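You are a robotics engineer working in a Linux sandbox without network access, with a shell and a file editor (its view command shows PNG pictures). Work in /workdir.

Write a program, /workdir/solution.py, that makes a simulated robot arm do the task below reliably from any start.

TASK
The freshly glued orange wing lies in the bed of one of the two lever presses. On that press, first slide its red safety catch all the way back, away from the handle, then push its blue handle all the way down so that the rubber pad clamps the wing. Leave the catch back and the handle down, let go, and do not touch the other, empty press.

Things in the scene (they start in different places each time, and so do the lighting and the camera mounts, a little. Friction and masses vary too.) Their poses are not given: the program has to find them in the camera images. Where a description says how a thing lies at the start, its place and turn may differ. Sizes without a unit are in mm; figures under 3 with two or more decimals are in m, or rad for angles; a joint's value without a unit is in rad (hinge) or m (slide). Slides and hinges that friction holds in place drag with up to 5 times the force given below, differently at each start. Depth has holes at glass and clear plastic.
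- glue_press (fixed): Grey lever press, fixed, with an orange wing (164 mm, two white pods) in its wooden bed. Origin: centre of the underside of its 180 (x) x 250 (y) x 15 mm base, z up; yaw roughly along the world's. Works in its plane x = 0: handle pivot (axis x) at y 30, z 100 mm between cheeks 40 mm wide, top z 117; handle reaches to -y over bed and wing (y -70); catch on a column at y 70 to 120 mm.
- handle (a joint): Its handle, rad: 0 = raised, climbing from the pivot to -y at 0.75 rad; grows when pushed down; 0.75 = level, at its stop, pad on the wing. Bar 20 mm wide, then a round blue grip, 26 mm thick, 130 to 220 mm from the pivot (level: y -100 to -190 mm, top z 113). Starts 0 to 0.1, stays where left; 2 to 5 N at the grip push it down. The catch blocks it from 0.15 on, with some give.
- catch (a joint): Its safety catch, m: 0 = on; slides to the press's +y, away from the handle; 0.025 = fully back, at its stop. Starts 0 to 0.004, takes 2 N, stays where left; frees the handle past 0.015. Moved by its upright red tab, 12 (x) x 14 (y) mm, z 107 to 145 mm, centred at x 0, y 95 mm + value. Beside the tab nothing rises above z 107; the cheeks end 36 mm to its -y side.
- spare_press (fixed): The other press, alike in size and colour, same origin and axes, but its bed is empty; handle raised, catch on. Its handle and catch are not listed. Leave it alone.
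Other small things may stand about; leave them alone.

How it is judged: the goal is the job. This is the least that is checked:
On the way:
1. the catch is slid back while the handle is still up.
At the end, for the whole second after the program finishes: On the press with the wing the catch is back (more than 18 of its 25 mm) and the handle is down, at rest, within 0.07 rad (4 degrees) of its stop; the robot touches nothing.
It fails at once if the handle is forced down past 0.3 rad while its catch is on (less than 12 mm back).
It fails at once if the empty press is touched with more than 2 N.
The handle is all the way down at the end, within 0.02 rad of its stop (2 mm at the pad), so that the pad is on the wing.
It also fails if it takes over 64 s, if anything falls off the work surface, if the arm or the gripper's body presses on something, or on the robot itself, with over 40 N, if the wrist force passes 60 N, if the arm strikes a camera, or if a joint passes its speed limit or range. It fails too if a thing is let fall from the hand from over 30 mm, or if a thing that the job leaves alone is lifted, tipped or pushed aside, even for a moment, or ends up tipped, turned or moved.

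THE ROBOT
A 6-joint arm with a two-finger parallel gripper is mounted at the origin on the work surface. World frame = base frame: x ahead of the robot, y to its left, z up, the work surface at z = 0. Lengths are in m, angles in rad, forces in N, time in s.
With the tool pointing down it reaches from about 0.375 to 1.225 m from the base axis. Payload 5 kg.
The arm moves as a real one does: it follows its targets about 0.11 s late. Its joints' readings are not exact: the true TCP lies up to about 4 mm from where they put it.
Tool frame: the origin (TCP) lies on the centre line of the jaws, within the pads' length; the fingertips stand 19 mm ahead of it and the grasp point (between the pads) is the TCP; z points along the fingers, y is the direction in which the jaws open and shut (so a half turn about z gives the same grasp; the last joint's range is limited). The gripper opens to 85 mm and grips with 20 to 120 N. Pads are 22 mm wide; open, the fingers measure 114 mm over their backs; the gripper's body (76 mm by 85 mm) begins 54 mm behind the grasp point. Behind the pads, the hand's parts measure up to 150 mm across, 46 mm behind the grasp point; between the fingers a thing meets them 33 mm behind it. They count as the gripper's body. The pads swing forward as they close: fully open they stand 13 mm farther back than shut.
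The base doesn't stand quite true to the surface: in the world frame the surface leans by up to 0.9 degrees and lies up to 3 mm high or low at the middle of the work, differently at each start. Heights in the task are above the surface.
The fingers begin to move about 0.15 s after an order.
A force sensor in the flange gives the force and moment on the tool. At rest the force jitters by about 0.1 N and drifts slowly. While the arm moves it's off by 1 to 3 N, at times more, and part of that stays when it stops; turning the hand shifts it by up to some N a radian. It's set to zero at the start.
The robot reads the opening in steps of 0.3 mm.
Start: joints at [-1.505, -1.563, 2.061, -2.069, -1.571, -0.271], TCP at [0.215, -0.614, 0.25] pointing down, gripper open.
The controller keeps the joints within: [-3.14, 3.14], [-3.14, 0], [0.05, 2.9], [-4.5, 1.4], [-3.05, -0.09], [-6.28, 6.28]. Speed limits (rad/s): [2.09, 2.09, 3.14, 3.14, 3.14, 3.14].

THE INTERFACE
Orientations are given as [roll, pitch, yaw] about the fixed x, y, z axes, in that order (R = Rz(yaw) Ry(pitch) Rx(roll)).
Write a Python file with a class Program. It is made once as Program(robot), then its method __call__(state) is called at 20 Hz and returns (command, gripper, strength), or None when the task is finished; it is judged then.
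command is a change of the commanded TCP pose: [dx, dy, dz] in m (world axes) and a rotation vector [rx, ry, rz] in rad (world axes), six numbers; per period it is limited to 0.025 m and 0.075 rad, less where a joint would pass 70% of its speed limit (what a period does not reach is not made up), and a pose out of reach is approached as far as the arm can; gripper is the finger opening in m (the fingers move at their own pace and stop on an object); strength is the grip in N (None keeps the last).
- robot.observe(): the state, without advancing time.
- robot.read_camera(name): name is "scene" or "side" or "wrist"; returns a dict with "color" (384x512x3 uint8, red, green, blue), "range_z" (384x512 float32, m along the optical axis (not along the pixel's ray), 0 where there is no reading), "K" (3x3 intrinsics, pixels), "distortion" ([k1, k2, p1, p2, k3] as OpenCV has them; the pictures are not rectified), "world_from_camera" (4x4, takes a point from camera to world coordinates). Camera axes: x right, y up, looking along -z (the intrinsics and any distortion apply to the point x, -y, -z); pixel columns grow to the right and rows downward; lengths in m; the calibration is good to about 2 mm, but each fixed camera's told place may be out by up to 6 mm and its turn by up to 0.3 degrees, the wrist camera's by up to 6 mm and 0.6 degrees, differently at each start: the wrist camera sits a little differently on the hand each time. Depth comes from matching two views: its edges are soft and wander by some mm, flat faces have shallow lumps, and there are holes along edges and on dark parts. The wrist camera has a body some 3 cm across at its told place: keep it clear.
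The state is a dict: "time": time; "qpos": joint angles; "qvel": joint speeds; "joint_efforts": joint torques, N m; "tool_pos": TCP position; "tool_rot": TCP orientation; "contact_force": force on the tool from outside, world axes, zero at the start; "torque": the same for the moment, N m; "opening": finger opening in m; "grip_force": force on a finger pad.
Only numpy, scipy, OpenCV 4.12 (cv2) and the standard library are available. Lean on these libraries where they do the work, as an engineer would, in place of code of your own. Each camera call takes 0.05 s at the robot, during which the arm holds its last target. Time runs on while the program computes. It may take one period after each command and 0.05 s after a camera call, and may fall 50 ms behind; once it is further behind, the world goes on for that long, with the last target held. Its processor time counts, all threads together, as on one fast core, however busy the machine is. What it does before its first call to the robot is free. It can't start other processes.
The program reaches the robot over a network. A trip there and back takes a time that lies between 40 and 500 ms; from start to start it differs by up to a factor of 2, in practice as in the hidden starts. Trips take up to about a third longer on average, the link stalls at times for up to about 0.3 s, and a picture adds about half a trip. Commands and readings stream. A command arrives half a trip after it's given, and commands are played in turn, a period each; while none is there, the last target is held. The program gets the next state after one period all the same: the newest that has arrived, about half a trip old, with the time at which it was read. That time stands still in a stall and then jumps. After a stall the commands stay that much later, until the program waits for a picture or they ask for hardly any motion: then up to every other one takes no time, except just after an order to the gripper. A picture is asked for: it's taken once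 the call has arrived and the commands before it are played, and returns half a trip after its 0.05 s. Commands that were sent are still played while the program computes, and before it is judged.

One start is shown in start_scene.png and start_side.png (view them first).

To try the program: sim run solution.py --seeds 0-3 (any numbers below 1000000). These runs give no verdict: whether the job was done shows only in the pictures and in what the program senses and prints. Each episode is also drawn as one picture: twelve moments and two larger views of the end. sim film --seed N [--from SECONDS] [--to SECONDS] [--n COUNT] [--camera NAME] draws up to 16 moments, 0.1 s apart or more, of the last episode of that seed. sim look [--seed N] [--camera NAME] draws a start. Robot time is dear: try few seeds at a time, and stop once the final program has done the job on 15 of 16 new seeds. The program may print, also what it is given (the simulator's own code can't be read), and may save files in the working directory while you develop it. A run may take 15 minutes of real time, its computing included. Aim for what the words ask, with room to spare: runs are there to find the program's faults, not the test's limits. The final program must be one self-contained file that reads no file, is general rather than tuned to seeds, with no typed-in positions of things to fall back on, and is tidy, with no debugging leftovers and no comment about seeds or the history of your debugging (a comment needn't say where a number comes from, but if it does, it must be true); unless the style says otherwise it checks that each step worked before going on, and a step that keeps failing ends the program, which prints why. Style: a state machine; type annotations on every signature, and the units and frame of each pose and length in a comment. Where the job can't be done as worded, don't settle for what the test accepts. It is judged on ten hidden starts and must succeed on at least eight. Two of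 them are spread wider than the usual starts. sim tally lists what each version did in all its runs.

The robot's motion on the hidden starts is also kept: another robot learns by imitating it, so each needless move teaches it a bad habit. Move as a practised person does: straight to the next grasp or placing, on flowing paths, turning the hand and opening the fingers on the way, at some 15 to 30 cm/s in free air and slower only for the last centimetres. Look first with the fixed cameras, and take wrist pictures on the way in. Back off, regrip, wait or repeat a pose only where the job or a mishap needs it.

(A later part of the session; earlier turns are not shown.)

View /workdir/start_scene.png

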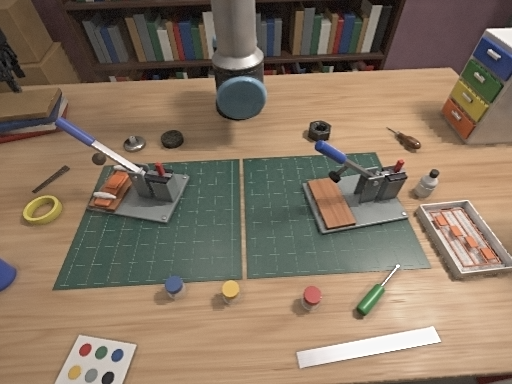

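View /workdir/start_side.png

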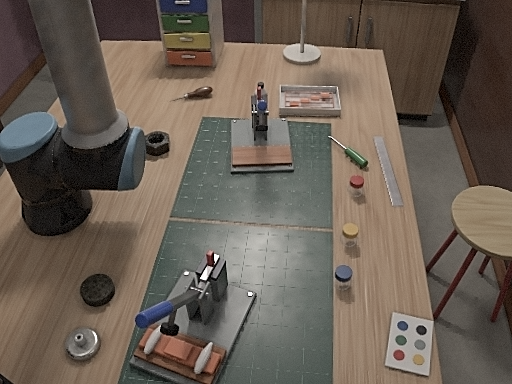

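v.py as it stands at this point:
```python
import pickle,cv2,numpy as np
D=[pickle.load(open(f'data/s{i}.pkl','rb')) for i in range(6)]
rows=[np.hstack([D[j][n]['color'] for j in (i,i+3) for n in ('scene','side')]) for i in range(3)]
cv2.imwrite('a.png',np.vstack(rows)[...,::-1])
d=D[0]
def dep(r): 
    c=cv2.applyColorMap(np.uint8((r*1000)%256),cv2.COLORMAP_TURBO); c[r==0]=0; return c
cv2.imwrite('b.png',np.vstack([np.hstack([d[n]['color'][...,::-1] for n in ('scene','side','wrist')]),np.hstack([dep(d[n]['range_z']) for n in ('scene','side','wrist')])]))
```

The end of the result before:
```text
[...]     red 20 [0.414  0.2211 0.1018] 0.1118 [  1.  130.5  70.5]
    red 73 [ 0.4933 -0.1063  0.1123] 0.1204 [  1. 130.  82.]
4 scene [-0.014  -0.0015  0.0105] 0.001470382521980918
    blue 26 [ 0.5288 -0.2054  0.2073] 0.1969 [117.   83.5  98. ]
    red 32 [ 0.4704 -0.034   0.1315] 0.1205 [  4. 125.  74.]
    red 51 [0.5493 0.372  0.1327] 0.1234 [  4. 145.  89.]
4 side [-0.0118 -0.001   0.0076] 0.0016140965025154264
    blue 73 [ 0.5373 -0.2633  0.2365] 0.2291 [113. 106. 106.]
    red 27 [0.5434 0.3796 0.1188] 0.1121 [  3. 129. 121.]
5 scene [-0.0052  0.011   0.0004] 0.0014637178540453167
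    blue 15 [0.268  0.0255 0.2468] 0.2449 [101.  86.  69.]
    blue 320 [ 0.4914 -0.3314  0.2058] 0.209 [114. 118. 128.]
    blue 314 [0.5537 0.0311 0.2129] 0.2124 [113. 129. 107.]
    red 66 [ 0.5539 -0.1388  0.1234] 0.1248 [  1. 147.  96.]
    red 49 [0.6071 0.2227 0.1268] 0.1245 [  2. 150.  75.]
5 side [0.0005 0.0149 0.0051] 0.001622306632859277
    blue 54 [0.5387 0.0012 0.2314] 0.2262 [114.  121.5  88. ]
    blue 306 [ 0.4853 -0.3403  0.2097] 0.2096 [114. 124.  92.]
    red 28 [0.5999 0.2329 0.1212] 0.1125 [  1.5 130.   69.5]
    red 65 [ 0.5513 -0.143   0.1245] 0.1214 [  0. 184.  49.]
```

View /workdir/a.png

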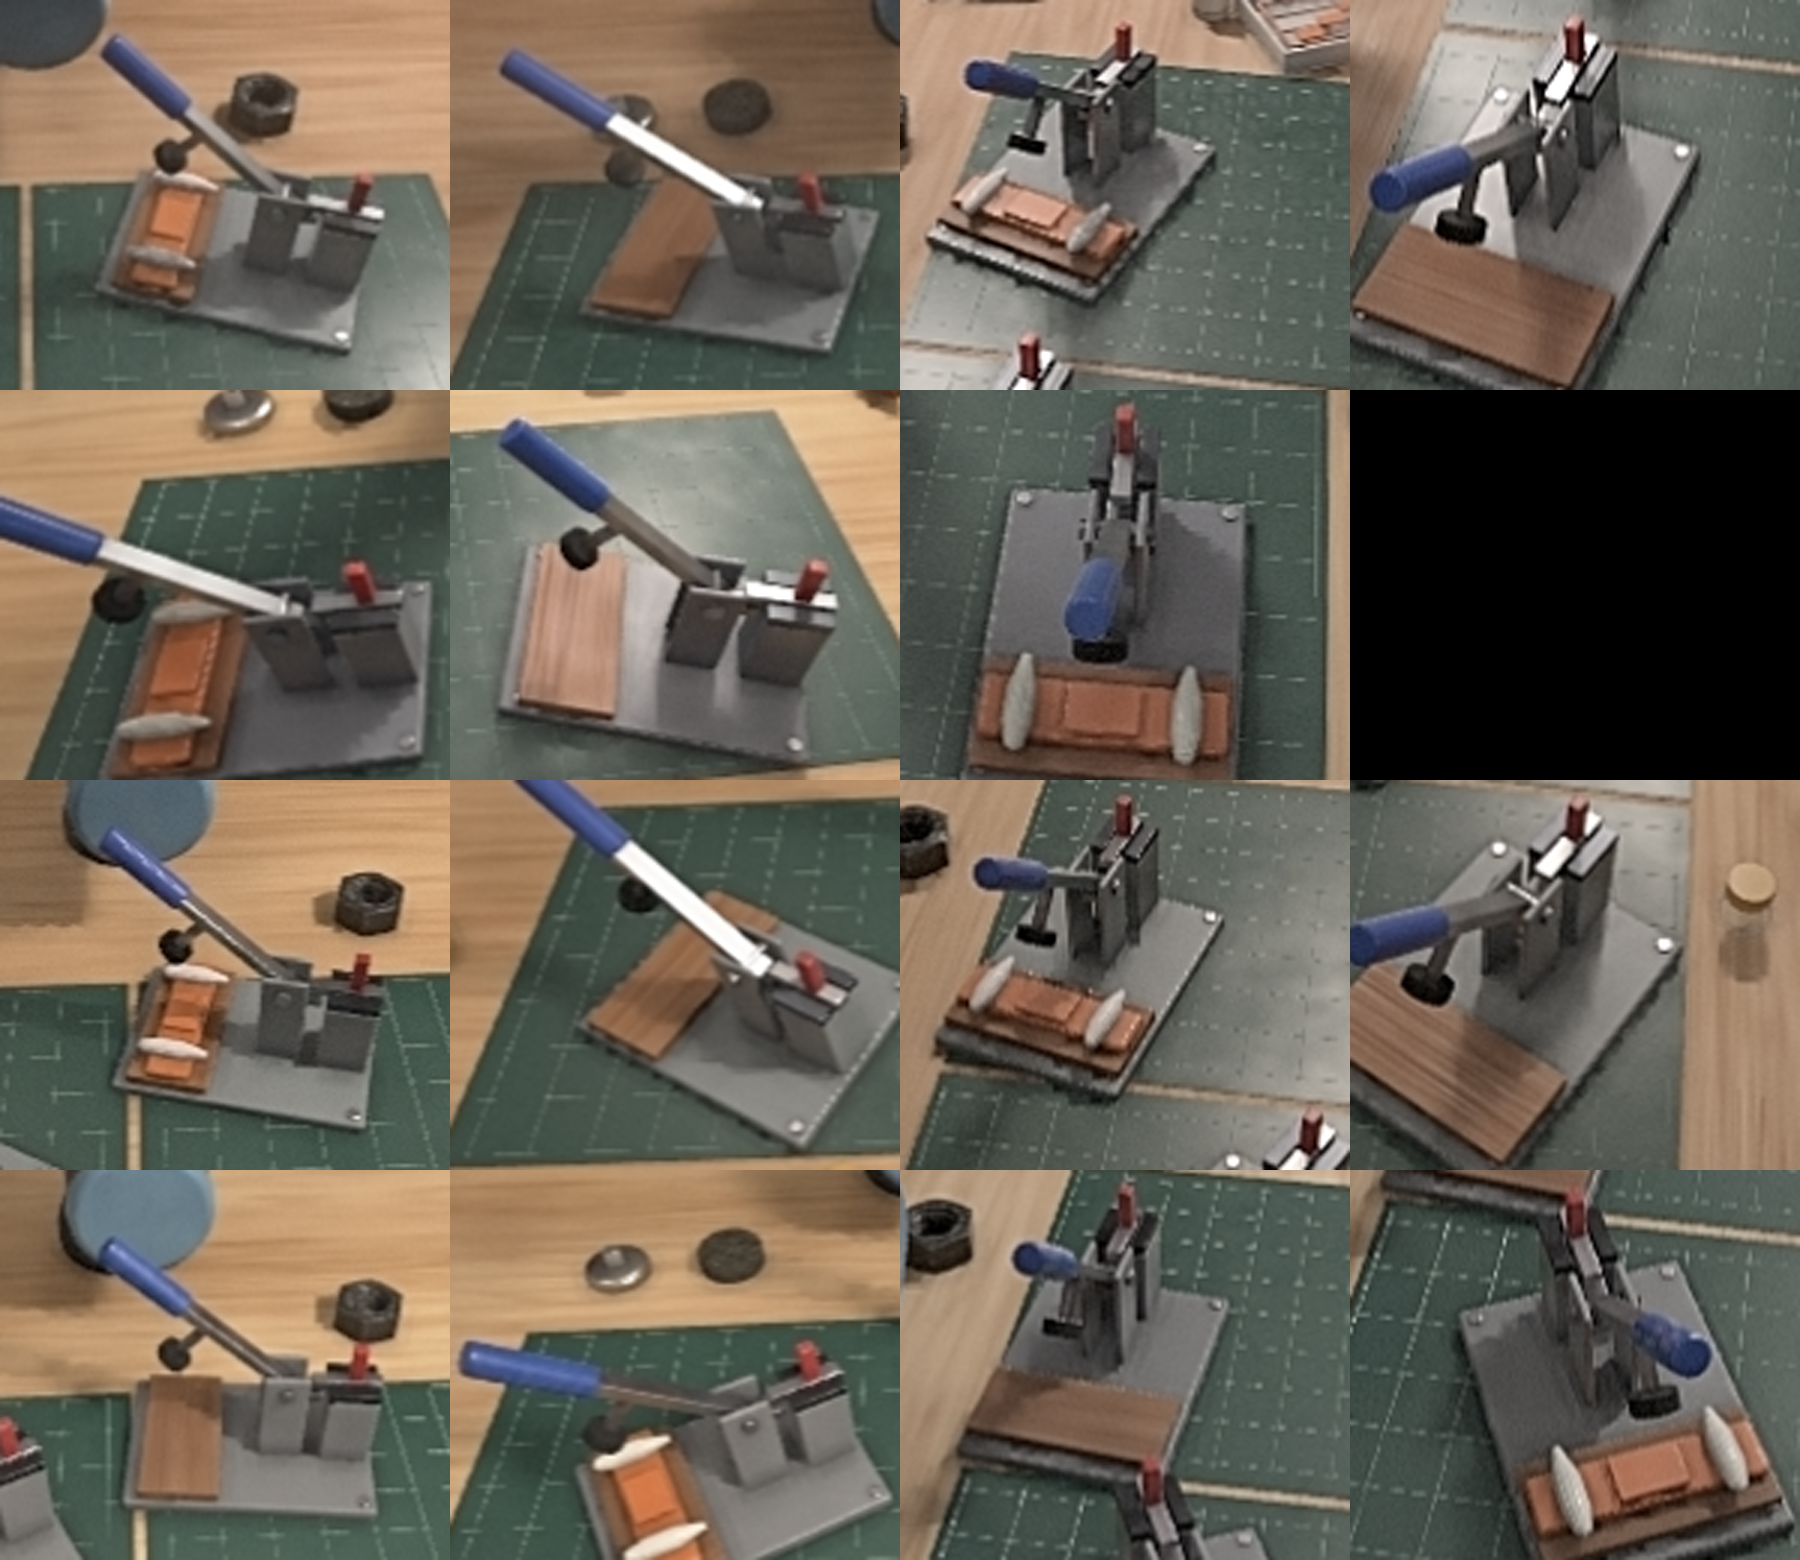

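```bash
cd /workdir; cat > solution.py <<'E'
"""Slide back the safety catch of the press that holds the wing, then push its handle down.

Both parts are pushed with the nearly shut fingers, and both stops are felt with the force sensor.

Units: m, rad, s, N. Frames:
  world  the robot's base: x ahead, y left, z up
  press  centre of the underside of a press's base: z up, handle towards -y, catch towards +y
  tool   the TCP: z along the fingers, y along the jaws' travel, wrist camera on the +x side
"""
from collections.abc import Callable, Generator
from dataclasses import dataclass
from enum import Enum, auto
from typing import Any

import cv2
import numpy as np
from numpy.typing import ArrayLike
from scipy.interpolate import BPoly
from scipy.spatial.transform import Rotation

Array = np.ndarray
Command = tuple[Array, float, float]  # TCP step (m, rad; world), opening (m), grip (N)

# The press (m, rad; press frame).
PIVOT = np.array([0.0, 0.030, 0.100])
RAISED = 0.75  # the handle's elevation above level, fully raised
GRIP_RADIUS = 0.013
GRIP_SPAN = (0.130, 0.220)  # from the pivot
TAB_CENTRE = np.array([0.0, 0.097, 0.126])  # in the middle of the catch's starting range
TAB_FACE_BACK = 0.113  # y of the tab's -y face with the catch at its stop
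BED_Y = -0.070
BED_HALF = (0.080, 0.022)  # half extents in x and y of the patch that a wing covers
MAX_YAW = 1.1  # of a press from the world's axes


@dataclass
class View:
    """One picture, pixel by pixel, in the world frame."""

    colour: Array  # HxWx3, RGB
    eye: Array  # the camera's place (m, world)
    rays: Array  # HxWx3, sight lines (world), scaled to 1 m along the optical axis
    points: Array  # HxWx3 (m, world), NaN without a reading
    up: Array  # unit normal of the work surface (world)
    level: float  # the surface is where up . point = level (m)

    @property
    def heights(self) -> Array:
        """Heights of the points above the work surface (m)."""
        return self.points @ self.up - self.level


@dataclass
class Press:
    """The pose of a press in the world frame."""

    origin: Array  # m, world
    axes: Array  # 3x3, world from press

    def to_world(self, points: ArrayLike) -> Array:
        """Points (m) from the press frame to the world frame."""
        return np.asarray(points) @ self.axes.T + self.origin

    def to_local(self, points: Array) -> Array:
        """Points (m) from the world frame to the press frame."""
        return (points - self.origin) @ self.axes


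def unit(vector: Array) -> Array:
    """The vector scaled to length 1."""
    return vector / np.linalg.norm(vector)


def fit_surface(points: Array) -> tuple[Array, float]:
    """The work surface's unit normal (world) and level (m), from Nx3 points (m, world)."""
    near = points[np.abs(points[:, 2]) < 0.03]
    design = np.c_[near[:, :2], np.ones(len(near))]
    plane = np.array([0.0, 0.0, np.median(near[:, 2])])
    for band in (0.010, 0.006, 0.004, 0.003, 0.003):
        on = np.abs(design @ plane - near[:, 2]) < band
        plane = np.linalg.lstsq(design[on], near[on, 2], rcond=None)[0]
    up = unit(np.array([-plane[0], -plane[1], 1.0]))
    return up, float(plane[2] * up[2])


def make_view(picture: dict[str, Any]) -> View:
    """Take a camera's picture into the world frame."""
    depth = np.where(picture["range_z"] > 0, picture["range_z"], np.nan)
    pixels = np.indices(depth.shape, np.float32)[::-1].reshape(2, -1).T.copy()
    flat = cv2.undistortPoints(pixels, picture["K"], np.asarray(picture["distortion"]))
    flat = flat.reshape(*depth.shape, 2)
    pose = picture["world_from_camera"]
    rays = cv2.transform(flat, pose[:3, :3] * [1, -1, -1])
    points = pose[:3, 3] + rays * depth[..., None]
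    return View(picture["color"], pose[:3, 3], rays, points, *fit_surface(points[::4, ::4].reshape(-1, 3)))


def blobs(mask: Array, least: int) -> list[Array]:
    """Masks of the connected patches with at least so many pixels, the largest first."""
    _, labels, stats, _ = cv2.connectedComponentsWithStats(mask.astype(np.uint8))
    areas = stats[:, cv2.CC_STAT_AREA]
    return [labels == i for i in np.argsort(-areas) if i and areas[i] >= least]


def find_tabs(view: View) -> list[Array]:
    """Centres (m, world) of red things at the height of a catch's tab."""
    red, green, blue = cv2.split(view.colour.astype(np.float32))
    is_red = (red > 1.35 * green + 4) & (np.abs(green - blue) < 0.4 * (red - green))
    heights = view.heights
    centres = []
    for blob in blobs(is_red & ~(heights < -0.02) & ~(heights > 0.18), 12):
        if np.mean(np.abs(heights[blob] - TAB_CENTRE[2]) < 0.03) > 0.2:
            # The outline is sharper than the depth, so its middle is cast onto the known height.
            ray = view.rays[blob].mean(axis=0)
            centres.append(view.eye + ray * (view.level + TAB_CENTRE[2] - view.eye @ view.up) / (ray @ view.up))
    return centres


def find_grips(view: View) -> list[Array]:
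    """A point (m, world) on the axis of each blue thing at the height of a raised grip."""
    red, green, blue = cv2.split(view.colour.astype(np.float32))
    is_blue = (blue > 1.12 * green + 3) & (blue > 1.12 * red + 3) & (blue - green > green - red)
    return [
        view.points[blob].mean(axis=0) + unit(view.rays[blob].mean(axis=0)) * GRIP_RADIUS * np.pi / 4
        for blob in blobs(is_blue & (np.abs(view.heights - 0.22) < 0.06), 25)
    ]


def find_presses(view: View) -> list[Press]:
    """The presses in a view: tabs that have a grip where a raised handle would put it."""
    grips = find_grips(view)
    presses = []
    for tab in find_tabs(view):
        for grip in grips:
            across = unit(np.cross(tab - grip, view.up))
            axes = np.column_stack([across, np.cross(view.up, across), view.up])
            press = Press(tab - axes @ TAB_CENTRE, axes)
            lever = press.to_local(grip) - PIVOT
            if (
                across[0] > np.cos(MAX_YAW)
                and GRIP_SPAN[0] < np.linalg.norm(lever) < GRIP_SPAN[1]
                and abs(np.arctan2(lever[2], -lever[1]) - RAISED) < 0.25
            ):
                presses.append(press)
                break
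    return presses
E
cat > t.py <<'E'
from solution import *
import pickle,time
np.set_printoptions(precision=4,suppress=True,linewidth=150)
for i in range(6):
    d=pickle.load(open(f'data/s{i}.pkl','rb'))
    for n in('scene','side'):
        t=time.process_time(); v=make_view(d[n]); ps=find_presses(v); t=time.process_time()-t
        for p in sorted(ps,key=lambda p:p.origin[1]):
            L=p.to_local(v.points); m=(abs(L[...,0])<.08)&(abs(L[...,1]+.07)<.022)&(L[...,2]<.07)&(L[...,2]>.018)
            S=cv2.cvtColor(v.colour,cv2.COLOR_RGB2HSV)[...,1][m]
            print(i,n,round(t,2),p.origin,np.degrees(np.arctan2(p.axes[1,0],p.axes[0,0])).round(1),m.sum(),np.percentile(L[m,2],[10,50,90]),np.mean(S<.5*np.median(S)).round(2))
E
python3 t.py
```

```text
0 scene 0.03 [ 0.4307 -0.2076  0.0069] -13.2 552 [0.0238 0.0262 0.0289] 0.0
0 scene 0.03 [0.4244 0.2138 0.012 ] -19.5 526 [0.0335 0.039  0.0471] 0.19
0 side 0.03 [ 0.4376 -0.2113  0.0002] -12.8 1345 [0.0231 0.0259 0.0284] 0.0
0 side 0.03 [0.427  0.2167 0.0043] -19.0 602 [0.0331 0.0397 0.0455] 0.15
1 scene 0.03 [ 0.5777 -0.2668 -0.005 ] 0.6 912 [0.0362 0.0411 0.0487] 0.23
1 scene 0.03 [ 0.6094  0.2292 -0.0044] -18.1 768 [0.0249 0.0268 0.029 ] 0.0
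1 side 0.03 [ 0.5789 -0.2693 -0.0031] 0.0 1692 [0.0314 0.038  0.045 ] 0.21
1 side 0.03 [ 0.6095  0.225  -0.0043] -17.6 660 [0.0218 0.0259 0.029 ] 0.0
2 scene 0.03 [ 0.5875 -0.2121 -0.0047] -29.8 584 [0.0252 0.0272 0.0297] 0.0
2 scene 0.03 [0.412  0.1247 0.0002] -18.5 483 [0.0346 0.0408 0.0482] 0.25
2 side 0.03 [ 0.5925 -0.2194 -0.0023] -29.7 1416 [0.0226 0.0255 0.0289] 0.0
2 side 0.03 [0.4195 0.1162 0.    ] -16.0 878 [0.027  0.0361 0.0447] 0.18
3 scene 0.03 [ 0.5362 -0.198  -0.0053] 25.2 760 [0.0348 0.041  0.047 ] 0.24
3 scene 0.03 [ 0.3997  0.1192 -0.0065] -8.6 506 [0.0247 0.0263 0.0284] 0.0
3 side 0.03 [ 0.5373 -0.195  -0.0076] 25.5 1311 [0.0312 0.0365 0.0446] 0.22
3 side 0.03 [ 0.4079  0.1134 -0.0101] -6.1 738 [0.0233 0.0264 0.0302] 0.0
4 scene 0.03 [ 0.498  -0.1272  0.0102] 14.9 703 [0.0248 0.0267 0.0287] 0.0
4 scene 0.03 [0.5072 0.2838 0.0094] -24.8 602 [0.0345 0.0402 0.0464] 0.17
4 side 0.03 [ 0.4952 -0.1324  0.0076] 16.7 1160 [0.022  0.0249 0.0276] 0.0
4 side 0.03 [0.5032 0.2748 0.007 ] -24.7 587 [0.0277 0.0359 0.0419] 0.17
5 scene 0.03 [ 0.5215 -0.2274 -0.0026] -19.9 599 [0.0356 0.04   0.0468] 0.14
5 scene 0.03 [0.576  0.1321 0.0011] -17.4 746 [0.0247 0.0266 0.0287] 0.0
5 side 0.03 [ 0.5192 -0.2339  0.0014] -19.6 1670 [0.0282 0.0381 0.047 ] 0.2
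5 side 0.03 [0.5741 0.1257 0.0065] -16.6 728 [0.0244 0.0276 0.0307] 0.0
```

```bash
cd /workdir; cp solution.py perc.py; cat perc.py > probe.py; cat >> probe.py <<'E'

import pickle
class Program:
    def __init__(s,robot):
        s.robot=robot; s.st=robot.observe(); s.pos=s.st['tool_pos'].copy(); s.rot=Rotation.from_euler('xyz',s.st['tool_rot'])
        s.D={n:robot.read_camera(n) for n in('scene','side')}; s.log=[]; s.op=.05; s.g=s.run(); s.ph=0
    def go(s,p,T,R=None):
        p0,r0=s.pos.copy(),s.rot; rv=(R*r0.inv()).as_rotvec() if R is not None else np.zeros(3); n=int(T*20)
        for k in range(1,n+1):
            u=k/n;u=u*u*(3-2*u); yield s.cmd(p0+(p-p0)*u,Rotation.from_rotvec(rv*u)*r0)
    def cmd(s,p,r=None):
        r=s.rot if r is None else r
        c=np.r_[p-s.pos,(r*s.rot.inv()).as_rotvec()]; s.pos,s.rot=p,r; return c,s.op,60.
    def run(s):
        v=make_view(s.D['scene'])
        def sc(p):
            L=p.to_local(v.points); m=(abs(L[...,0])<.08)&(abs(L[...,1]+.07)<.022)&(L[...,2]<.07); return np.percentile(L[m,2],80)
        P=max(find_presses(v),key=sc); s.D['P']=(P.origin,P.axes)
        R=Rotation.from_matrix(P.axes@np.array([[0,-1,0],[-1,0,0],[0,0,-1.]]))
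        yield from s.go(s.pos+[.03,.05,.08],.7)
        yield from s.go(P.to_world([0,-.02,.335]),3,R)
        s.D['w1']=s.robot.read_camera('wrist'); yield s.cmd(s.pos); s.D['s1']=s.st; s.D['c1']=(s.pos,s.rot.as_matrix())
        s.op=.005
        yield from s.go(P.to_world([-.05,-.02,.335]),.9)
        s.D['w2']=s.robot.read_camera('wrist'); yield s.cmd(s.pos); s.D['s2']=s.st; s.D['c2']=(s.pos,s.rot.as_matrix())
        yield from s.go(P.to_world([0,.06,.2]),1.)
        yield from s.go(P.to_world([0,.06,.148]),.8)
        s.D['w3']=s.robot.read_camera('wrist'); yield s.cmd(s.pos); s.D['s3']=s.st; s.D['c3']=(s.pos,s.rot.as_matrix())
        s.ph=1; f0=s.st['contact_force']
        while P.to_local(s.pos)[1]<.118 and np.linalg.norm(s.st['contact_force']-f0)<16:
            yield s.cmd(s.pos+P.axes[:,1]*(.001 if P.to_local(s.pos)[1]<.09 else .0004))
        for k in range(8): yield s.cmd(s.pos)
        yield from s.go(s.pos-P.axes[:,1]*.015,.4)
        s.ph=2
        def arc(a): return P.to_world(PIVOT+[0,-.198*np.cos(a)+.013*np.sin(a)+.011,.198*np.sin(a)+.013*np.cos(a)+.019])
        yield from s.go(arc(.88),1.4)
        s.ph=3; a=.88; f0=s.st['contact_force']
        while a>-.08 and np.linalg.norm(s.st['contact_force']-f0)<28:
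            a-=.015 if a>.09 else .002
            yield s.cmd(arc(a))
        for k in range(8): yield s.cmd(s.pos)
        yield from s.go(s.pos+[0,0,.04],.8)
        s.D['w4']=s.robot.read_camera('wrist')
        s.D['log']=np.array(s.log)
        h=int(abs(s.D['scene']['world_from_camera'][0,3])*1e6)
        pickle.dump(s.D,open(f'/workdir/data/p{h}.pkl','wb')); print(h)
    def __call__(s,st):
        s.st=st; s.log.append(np.r_[s.ph,st['time'],s.pos,st['tool_pos'],st['contact_force'],st['opening']]); return next(s.g,None)
E
sim run probe.py --seeds 2-4
```

```text
seed 2: stopped at 19.83 s: the force at the wrist passed 60 N (19.83 s, 0.05 s of it while the program computed)
  peaks (forces smoothed over 0.04 s; joint_speed as a share of its limit): {'wrist_N': 60.96, 'joint_speed': 0.39}
seed 3: stopped at 19.42 s: the force at the wrist passed 60 N (19.42 s, 0.05 s of it while the program computed)
  peaks (forces smoothed over 0.04 s; joint_speed as a share of its limit): {'wrist_N': 60.16, 'joint_speed': 0.19}
seed 4: stopped at 20.85 s: the force at the wrist passed 60 N (20.85 s, 0.05 s of it while the program computed)
  peaks (forces smoothed over 0.04 s; joint_speed as a share of its limit): {'wrist_N': 60.13, 'joint_speed': 0.53}
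seed 2 drawn, picture: /workdir/pics/film_9_2.png
seed 3 drawn, picture: /workdir/pics/film_9_3.png
seed 4 drawn, picture: /workdir/pics/film_9_4.png
3 run
```

View /workdir/pics/film_9_2.png

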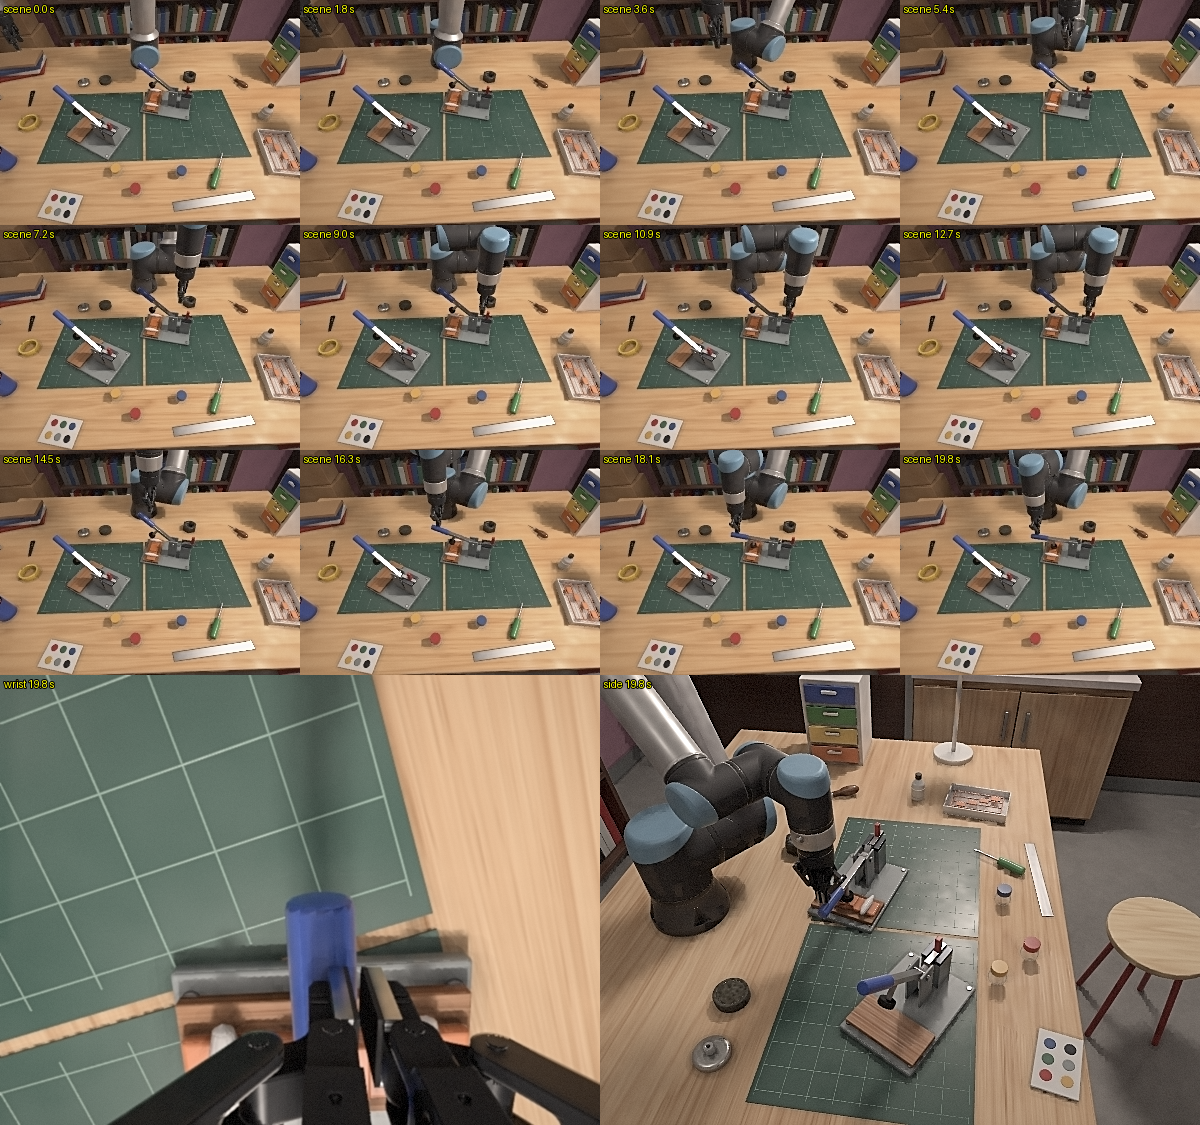

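```bash
cd /workdir; python3 - <<'E'
s=open('probe.py').read()
s=s.replace("""        while a>-.08 and np.linalg.norm(s.st['contact_force']-f0)<28:
            a-=.015 if a>.09 else .002
            yield s.cmd(arc(a))
""","""        while a>.06:
            a-=.015; yield s.cmd(arc(a))
        s.dump()
        for k in range(10):
            a-=.0007; yield s.cmd(arc(a))
        f0=s.st['contact_force']
        while a>-.08 and (s.st['contact_force']-f0)[2]<4:
            a-=.0007; yield s.cmd(arc(a))
""")
s=s.replace("""        s.D['log']=""","""        s.dump()
    def dump(s):
        s.D['log']=""")
open('probe.py','w').write(s)
E
sim run probe.py --seeds 2-4
cat > l.py <<'E'
import pickle,numpy as np,cv2,sys
np.set_printoptions(precision=1,suppress=True,linewidth=150,threshold=100000)
rows=[]
for h in (1011287,1002403,1015632):
    D=pickle.load(open(f'data/p{h}.pkl','rb')); o,A=D['P']; L=D['log']
    T=np.c_[L[:,1]*100,(L[:,2:5]-o)@A*1e3,(L[:,5:8]-o)@A*1e3,L[:,8:11]@A]
    print(h);a=T[L[:,0]==1][:,[0,2,5,7,8,9]];print(a[10:-30:4]);print(a[-30:-6])
    a=T[L[:,0]==3][:,[0,3,6,7,8,9]];print(a[:70:4]);print(a[-40:-14])
    rows.append(np.hstack([D.get(k,D['w1'])['color'] for k in('w1','w2','w3','w4')]))
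r=np.hstack([D.get(k,D['w1'])['range_z'] for k in('w1','w2','w3','w4')]);c=cv2.applyColorMap(np.uint8((r*2000)%256),cv2.COLORMAP_TURBO); c[r==0]=0
cv2.imwrite('a.png',np.vstack(rows+[c])[...,::-1])
E
python3 l.py
```

View /workdir/a.png

```text
seed 2: ran (24.48 s, 0.05 s of it while the program computed)
  peaks (forces smoothed over 0.04 s; joint_speed as a share of its limit): {'wrist_N': 54.99, 'joint_speed': 0.39}
  printed:
    1011287
    1011287
seed 3: ran (23.41 s, 0.05 s of it while the program computed)
  peaks (forces smoothed over 0.04 s; joint_speed as a share of its limit): {'wrist_N': 47.99, 'joint_speed': 0.19}
  printed:
    1002403
    1002403
seed 4: ran (27.27 s, 0.05 s of it while the program computed)
  peaks (forces smoothed over 0.04 s; joint_speed as a share of its limit): {'wrist_N': 40.76, 'joint_speed': 0.53}
  printed:
    1015632
    1015632
seed 2 drawn, picture: /workdir/pics/film_12_2.png
seed 3 drawn, picture: /workdir/pics/film_12_3.png
seed 4 drawn, picture: /workdir/pics/film_12_4.png
3 run
1011287
[[ 883.3   71.    64.6   -0.5   -2.6    0.5]
 [ 904.2   75.    68.7   -0.4   -2.4    0.1]
 [ 923.3   79.    72.6   -0.5   -2.    -0.2]
 [ 942.5   83.    76.4   -0.8   -2.     0.3]
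 [ 961.7   87.    80.    -3.    -9.5    3.8]
 [ 984.2   91.    84.1   -4.9   -9.4    5.4]
 [1004.2   92.6   86.8   -5.7   -9.1    5.4]
 [1024.2   94.2   90.4   -5.7   -9.8    4.8]
 [1042.5   95.8   92.2   -6.3   -9.6    4.6]
 [1061.7   97.4   93.7   -5.9   -9.6    3.8]
 [1084.2   99.    95.5   -6.4   -9.9    3.9]
 [1103.3  100.6   97.    -6.2   -9.9    3.8]]
[[1109.2  101.    97.5   -6.4   -9.5    3.5]
 [1114.2  101.4   97.9   -6.4   -9.5    3.4]
 [1119.2  101.8   98.3   -6.6   -9.7    4.1]
 [1124.2  102.2   98.7   -6.4   -9.8    3.6]
 [1129.2  102.6   99.    -6.8   -9.3    3.9]
 [1134.2  103.    99.4   -7.    -9.6    3.4]
 [1137.5  103.4   99.7   -6.3   -9.9    2.9]
 [1143.3  103.8  100.2   -6.9   -8.9    3.5]
 [1148.3  104.2  100.6   -6.9   -9.5    3.5]
 [1153.3  104.6  101.    -6.2   -9.7    2.5]
 [1158.3  105.   101.4   -6.2   -9.7    2.3]
 [1164.2  105.4  101.8   -7.3   -9.1    2.9]
 [1169.2  105.8  102.2   -7.4  -13.     4.9]
 [1173.3  106.2  102.4   -7.9  -16.5    7. ]
 [1179.2  106.2  102.7   -8.8  -21.1   10.4]
 [1184.2  106.2  103.    -9.3  -25.5   12.3]
 [1188.3  106.2  103.2   -9.8  -29.3   14.4]
 [1194.2  106.2  103.4  -10.5  -34.2   17.3]
 [1198.3  106.2  103.6  -11.2  -37.5   19.4]
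 [1204.2  106.2  103.9  -11.9  -42.9   21.7]
 [1207.5  106.2  104.1  -12.2  -45.1   23. ]
 [1213.3  106.2  104.2  -12.8  -47.8   24.5]
 [1218.3  105.6  104.3  -12.9  -48.6   25.4]
 [1224.2  103.9  104.3  -12.9  -49.1   25.4]]
[[1399.2  278.1  267.    -1.1   -2.     0. ]
 [1419.2  270.7  278.3   -0.9   -1.5    1. ]
 [1438.3  262.8  275.5   -0.2   -1.4   -0.2]
 [1459.2  254.3  267.6   -1.4   -0.6    0.9]
 [1478.3  245.4  259.8   -1.3   -1.3    0.4]
 [1498.3  236.   251.3   -1.8    1.2    3.6]
 [1518.3  226.2  242.4    0.5    2.4    3.2]
 [1537.5  216.   233.4    2.2    2.3    4. ]
 [1559.2  205.4  222.6    1.2   -0.3    4.9]
 [1579.2  194.5  212.4   -0.6   -0.2    5.7]
 [1598.3  183.4  202.     0.4   -0.9    4.5]
 [1619.2  172.   190.6    1.4   -0.8    4.6]
 [1639.2  160.5  179.4    0.2   -1.9    4.8]
 [1659.2  148.8  167.9    1.4   -2.1    5. ]
 [1677.5  142.6  157.2   -0.1   -2.6    4.3]
 [1698.3  142.   145.4    0.5   -2.1    2.8]
 [1718.3  141.5  143.    -0.8   -1.9    4. ]
 [1737.5  140.9  142.4   -0.7   -1.3    4.4]]
[[2077.5  131.5  133.2   -0.2   -1.4    4.2]
 [2082.5  131.4  133.1   -0.5   -1.6    4.7]
 [2089.2  131.2  132.9    0.    -1.8    4.3]
 [2093.3  131.1  132.8    0.4   -1.3    4.4]
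 [2099.2  131.   132.6    0.    -1.8    4. ]
 [2104.2  130.8  132.5   -0.    -1.2    4.5]
 [2109.2  130.7  132.3   -0.1   -1.2    4.1]
 [2113.3  130.6  132.2   -0.    -1.7    4.4]
 [2119.2  130.4  132.     0.1   -1.5    4.2]
 [2123.3  130.3  131.9   -0.3   -1.2    4.3]
 [2127.5  130.1  131.8   -0.1   -1.3    4.3]
 [2134.2  130.   131.6    0.2   -1.6    4.4]
 [2139.2  129.9  131.5    0.1   -1.6    4.3]
 [2143.3  129.7  131.4   -0.    -1.3    5.5]
 [2149.2  129.6  131.3   -0.5   -1.2    7. ]
 [2152.5  129.4  131.2   -1.2   -1.     8. ]
 [2159.2  129.4  131.1   -2.    -0.9   10.2]
 [2161.7  129.4  131.1   -2.4   -0.2   10.7]
 [2168.3  129.4  130.9   -3.3   -0.2   13. ]
 [2173.3  129.4  130.9   -3.8    0.4   14.2]
 [2178.3  129.4  130.8   -4.7    0.3   15.9]
 [2182.5  129.4  130.7   -4.9    0.4   17.1]
 [2187.5  129.4  130.6   -5.4    0.7   19. ]
 [2193.3  129.4  130.5   -6.7    1.    20.5]
 [2198.3  129.9  130.5   -7.1    1.3   21.4]
 [2203.3  131.2  130.4   -7.5    1.6   21.7]]
1002403
[[ 857.5   71.    65.8    0.2   -0.6   -0.4]
 [ 876.7   75.    69.5   -0.3    0.1   -0.4]
 [ 896.7   79.    73.4    0.3   -0.8   -0.9]
 [ 917.5   83.    77.4   -0.2   -0.4   -0. ]
 [ 937.5   87.    81.4   -0.7   -2.6   -0.6]
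 [ 957.5   91.    85.1   -0.6   -6.7   -3.5]
 [ 975.8   92.6   88.7   -1.2   -6.5   -3. ]
 [ 997.5   94.2   91.6   -2.    -6.2   -3.4]
 [1016.7   95.8   93.1   -1.9   -6.5   -3.1]
 [1037.5   97.4   94.8   -2.8   -6.5   -2.9]
 [1056.7   99.    96.3   -2.9   -6.    -2.8]
 [1076.7  100.6   97.9   -3.2   -6.6   -2.7]
 [1096.7  102.2   99.5   -3.5   -6.3   -2.2]]
[[1108.3  103.4  100.5   -3.3   -6.3   -2.7]
 [1117.5  103.8  101.2   -3.9   -6.4   -2.3]
 [1120.8  104.2  101.5   -3.5   -6.5   -2. ]
 [1127.5  104.6  101.9   -4.2   -6.3   -2.1]
 [1131.7  105.   102.1   -4.8   -6.4   -2.4]
 [1137.5  105.4  102.5   -4.    -6.2   -2.1]
 [1142.5  105.8  102.8   -4.4   -6.4   -2.2]
 [1147.5  106.2  103.2   -4.5   -6.    -2.2]
 [1152.5  106.6  103.6   -4.4   -6.3   -2.1]
 [1157.5  107.   104.    -4.8   -6.1   -1.8]
 [1161.7  107.4  104.3   -4.7   -6.6   -1.6]
 [1167.5  107.8  104.7   -5.    -9.7   -3. ]
 [1172.5  108.2  105.    -4.5  -13.3   -5.9]
 [1177.5  108.6  105.2   -4.3  -17.2   -9.1]
 [1181.7  108.6  105.4   -4.4  -20.3  -11.9]
 [1186.7  108.6  105.6   -3.8  -24.4  -14.5]
 [1192.5  108.6  105.8   -3.3  -28.4  -17.4]
 [1197.5  108.6  106.    -3.3  -32.   -20.5]
 [1201.7  108.6  106.2   -3.2  -35.2  -22.4]
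 [1207.5  108.6  106.4   -2.8  -38.9  -25.5]
 [1212.5  108.6  106.5   -2.9  -39.7  -26.4]
 [1217.5  108.6  106.5   -2.2  -40.2  -26.4]
 [1221.7  108.   106.5   -2.8  -40.4  -27. ]
 [1226.7  106.3  106.5   -3.   -40.2  -26.7]]
[[1401.7  278.1  267.3   -0.9    0.8    0.5]
 [1420.8  270.7  278.3   -0.8    0.1    0.1]
 [1442.5  262.8  274.6    0.2    0.3    0.1]
 [1462.5  254.3  267.    -0.2    0.    -0.1]
 [1482.5  245.4  258.9   -0.2    3.7    3.2]
 [1501.7  236.   250.6   -0.3    3.2    2.5]
 [1522.5  226.2  241.     0.8    3.9    3.1]
 [1542.5  216.   231.4    2.4    4.     3. ]
 [1561.7  205.4  221.9    3.2    4.     3.2]
 [1580.8  194.5  212.     2.9    3.6    2.7]
 [1602.5  183.4  200.4    0.7    2.4    2.7]
 [1622.5  172.   189.4    2.4    2.6    4.1]
 [1642.5  160.5  178.1    1.1    3.7    3.2]
 [1660.8  148.8  167.7    1.5    3.2    4.2]
 [1682.5  142.6  155.     2.4    3.4    2.7]
 [1701.7  142.   144.6    2.6    2.2    3.7]
 [1722.5  141.5  142.4    2.3    3.3    3.9]
 [1742.5  140.9  141.8    1.5    2.5    4. ]]
[[1977.5  134.4  135.4    1.9    2.7    4.2]
 [1982.5  134.3  135.2    2.2    2.9    4. ]
 [1987.5  134.2  135.1    2.5    3.3    4.1]
 [1992.5  134.   135.     2.     3.3    4.6]
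 [1995.8  133.9  134.9    1.7    3.1    4.3]
 [2002.5  133.7  134.7    2.1    3.6    4.4]
 [2007.5  133.6  134.5    2.2    4.     4.1]
 [2012.5  133.5  134.4    2.     3.4    3.9]
 [2017.5  133.3  134.3    1.9    3.4    3.9]
 [2020.8  133.2  134.2    1.7    3.4    4.3]
 [2027.5  133.   134.     1.7    3.7    4.3]
 [2032.5  132.9  133.8    1.9    3.4    4.4]
 [2037.5  132.8  133.7    1.5    3.8    4.2]
 [2042.5  132.6  133.6    1.5    4.3    5.6]
 [2046.7  132.5  133.5    1.5    4.9    6.9]
 [2051.7  132.4  133.4    1.1    5.9    8.7]
 [2057.5  132.4  133.3    0.8    6.7   10.4]
 [2062.5  132.4  133.3    0.7    7.7   11.6]
 [2066.7  132.4  133.2    0.2    8.3   13.4]
 [2071.7  132.4  133.1   -0.3    9.5   15.1]
 [2076.7  132.4  133.1   -0.5   10.5   15.9]
 [2081.7  132.4  133.1   -0.1   10.7   17.2]
 [2087.5  132.4  133.1   -0.    10.6   17.1]
 [2092.5  132.4  133.1    0.2   10.4   17. ]
 [2097.5  132.8  133.    -0.3   10.7   17.1]
 [2102.5  134.1  133.    -0.3   10.9   16.9]]
1015632
[[ 885.    71.    64.4   -2.5    3.1   -0. ]
 [ 907.5   75.    68.9   -2.     2.5    0.1]
 [ 927.5   79.    72.9   -1.9    2.6    0.3]
 [ 947.5   83.    76.9   -1.8    3.1    0.7]
 [ 967.5   87.    80.9   -1.8    3.     0.5]
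 [ 985.    90.4   84.3   -2.5   -0.     1.4]
 [1006.7   92.    88.6   -3.5    0.3    1.2]
 [1026.7   93.6   91.    -3.6    0.9    1.5]
 [1046.7   95.2   92.6   -3.7    0.3    1.6]
 [1066.7   96.8   94.2   -3.6    0.7    1.6]
 [1086.7   98.4   95.8   -4.1    0.7    1.7]
 [1106.7  100.    97.4   -3.6    1.2    1.9]
 [1127.5  101.6   99.1   -4.     0.7    1.9]]
[[1140.8  102.8  100.1   -4.2    1.     1.2]
 [1147.5  103.2  100.6   -3.7    1.3    1.4]
 [1152.5  103.6  101.    -3.7    0.9    0.7]
 [1157.5  104.   101.4   -4.     0.6    0.8]
 [1162.5  104.4  101.8   -3.8    0.7    1.2]
 [1167.5  104.8  102.2   -3.4    0.7    1. ]
 [1171.7  105.2  102.6   -3.6    1.2    0.9]
 [1176.7  105.6  103.    -3.5    0.7    1.1]
 [1182.5  106.   103.4   -3.7    0.8    1.2]
 [1186.7  106.4  103.8   -3.5    0.8    1.3]
 [1192.5  106.8  104.2   -4.    -0.5    2.4]
 [1196.7  107.2  104.5   -4.    -4.2    3.9]
 [1201.7  107.6  104.7   -4.2   -7.5    6.3]
 [1206.7  108.   105.    -4.8  -10.7    8. ]
 [1210.8  108.   105.2   -4.9  -14.2    9.6]
 [1217.5  108.   105.5   -5.7  -18.5   12.7]
 [1220.8  108.   105.7   -6.2  -21.2   13.7]
 [1226.7  108.   106.    -6.2  -24.9   15.9]
 [1231.7  108.   106.2   -7.   -28.4   18.4]
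 [1237.5  108.   106.3   -6.8  -31.1   19.9]
 [1240.8  108.   106.4   -6.9  -31.5   20.7]
 [1246.7  108.   106.4   -7.2  -31.8   20.5]
 [1251.7  107.4  106.4   -7.1  -31.8   20.2]
 [1255.8  105.7  106.4   -7.1  -31.9   20.2]]
[[1431.7  278.1  267.4   -2.5    3.3   -0.7]
 [1451.7  270.7  278.6   -2.2    3.2    1.4]
 [1471.7  262.8  274.9   -2.3    4.2   -0.4]
 [1491.7  254.3  267.3   -1.3    3.8   -0.1]
 [1511.7  245.4  259.2   -2.5    4.1    0.1]
 [1532.5  236.   250.2   -2.2    6.2    3.1]
 [1552.5  226.2  241.3   -2.6    4.1    4.9]
 [1570.   216.   233.    -2.6    2.7    6. ]
 [1591.7  205.4  222.2   -1.5    2.5    5.2]
 [1612.5  194.5  211.4   -1.6    2.1    4.8]
 [1631.7  183.4  203.1   -1.5    1.7    5.4]
 [1651.7  172.   192.4   -1.6    2.2    5.2]
 [1672.5  160.5  180.7   -1.2    0.9    4.5]
 [1692.5  148.8  169.3   -1.5    1.9    5.5]
 [1711.7  142.6  158.2   -2.5    0.4    5.2]
 [1731.7  142.   146.5   -1.3    0.5    5.4]
 [1752.5  141.5  142.8   -1.3    0.7    4.5]
 [1770.8  140.9  142.2   -1.2    0.5    4.7]]
[[2357.5  124.7  125.9   -1.3    0.1    4.5]
 [2362.5  124.6  125.8   -1.8    0.2    5.1]
 [2366.7  124.4  125.7   -1.9    0.     4.4]
 [2372.5  124.3  125.5   -1.5   -0.     4.9]
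 [2376.7  124.2  125.4   -1.6    0.2    4.9]
 [2380.   124.   125.3   -1.9   -0.1    5.4]
 [2386.7  123.9  125.1   -1.5   -0.1    4.7]
 [2392.5  123.8  125.    -1.8   -0.1    4.8]
 [2395.8  123.6  124.9   -1.7   -0.4    4.8]
 [2401.7  123.5  124.7   -1.6   -0.1    4.8]
 [2407.5  123.3  124.6   -1.7   -0.3    5. ]
 [2410.   123.2  124.5   -1.4   -0.1    4.8]
 [2417.5  123.1  124.3   -1.9   -0.4    5. ]
 [2422.5  122.9  124.1   -2.    -0.4    5.2]
 [2427.5  122.8  124.    -2.4   -0.9    7.2]
 [2431.7  122.6  124.    -3.    -1.3    8.7]
 [2437.5  122.6  123.9   -3.9   -2.1   10.5]
 [2442.5  122.6  123.8   -4.6   -2.4   12. ]
 [2446.7  122.6  123.7   -5.1   -2.7   13.8]
 [2450.8  122.6  123.6   -6.4   -2.8   15.3]
 [2455.8  122.6  123.5   -7.4   -3.4   17.2]
 [2462.5  122.6  123.4   -8.3   -4.    19.7]
 [2467.5  122.6  123.4   -8.9   -4.4   20.4]
 [2472.5  122.6  123.4   -9.    -4.8   20.8]
 [2475.8  123.1  123.4   -8.8   -4.3   21. ]
 [2480.   124.4  123.4   -8.9   -4.4   21.2]]
```

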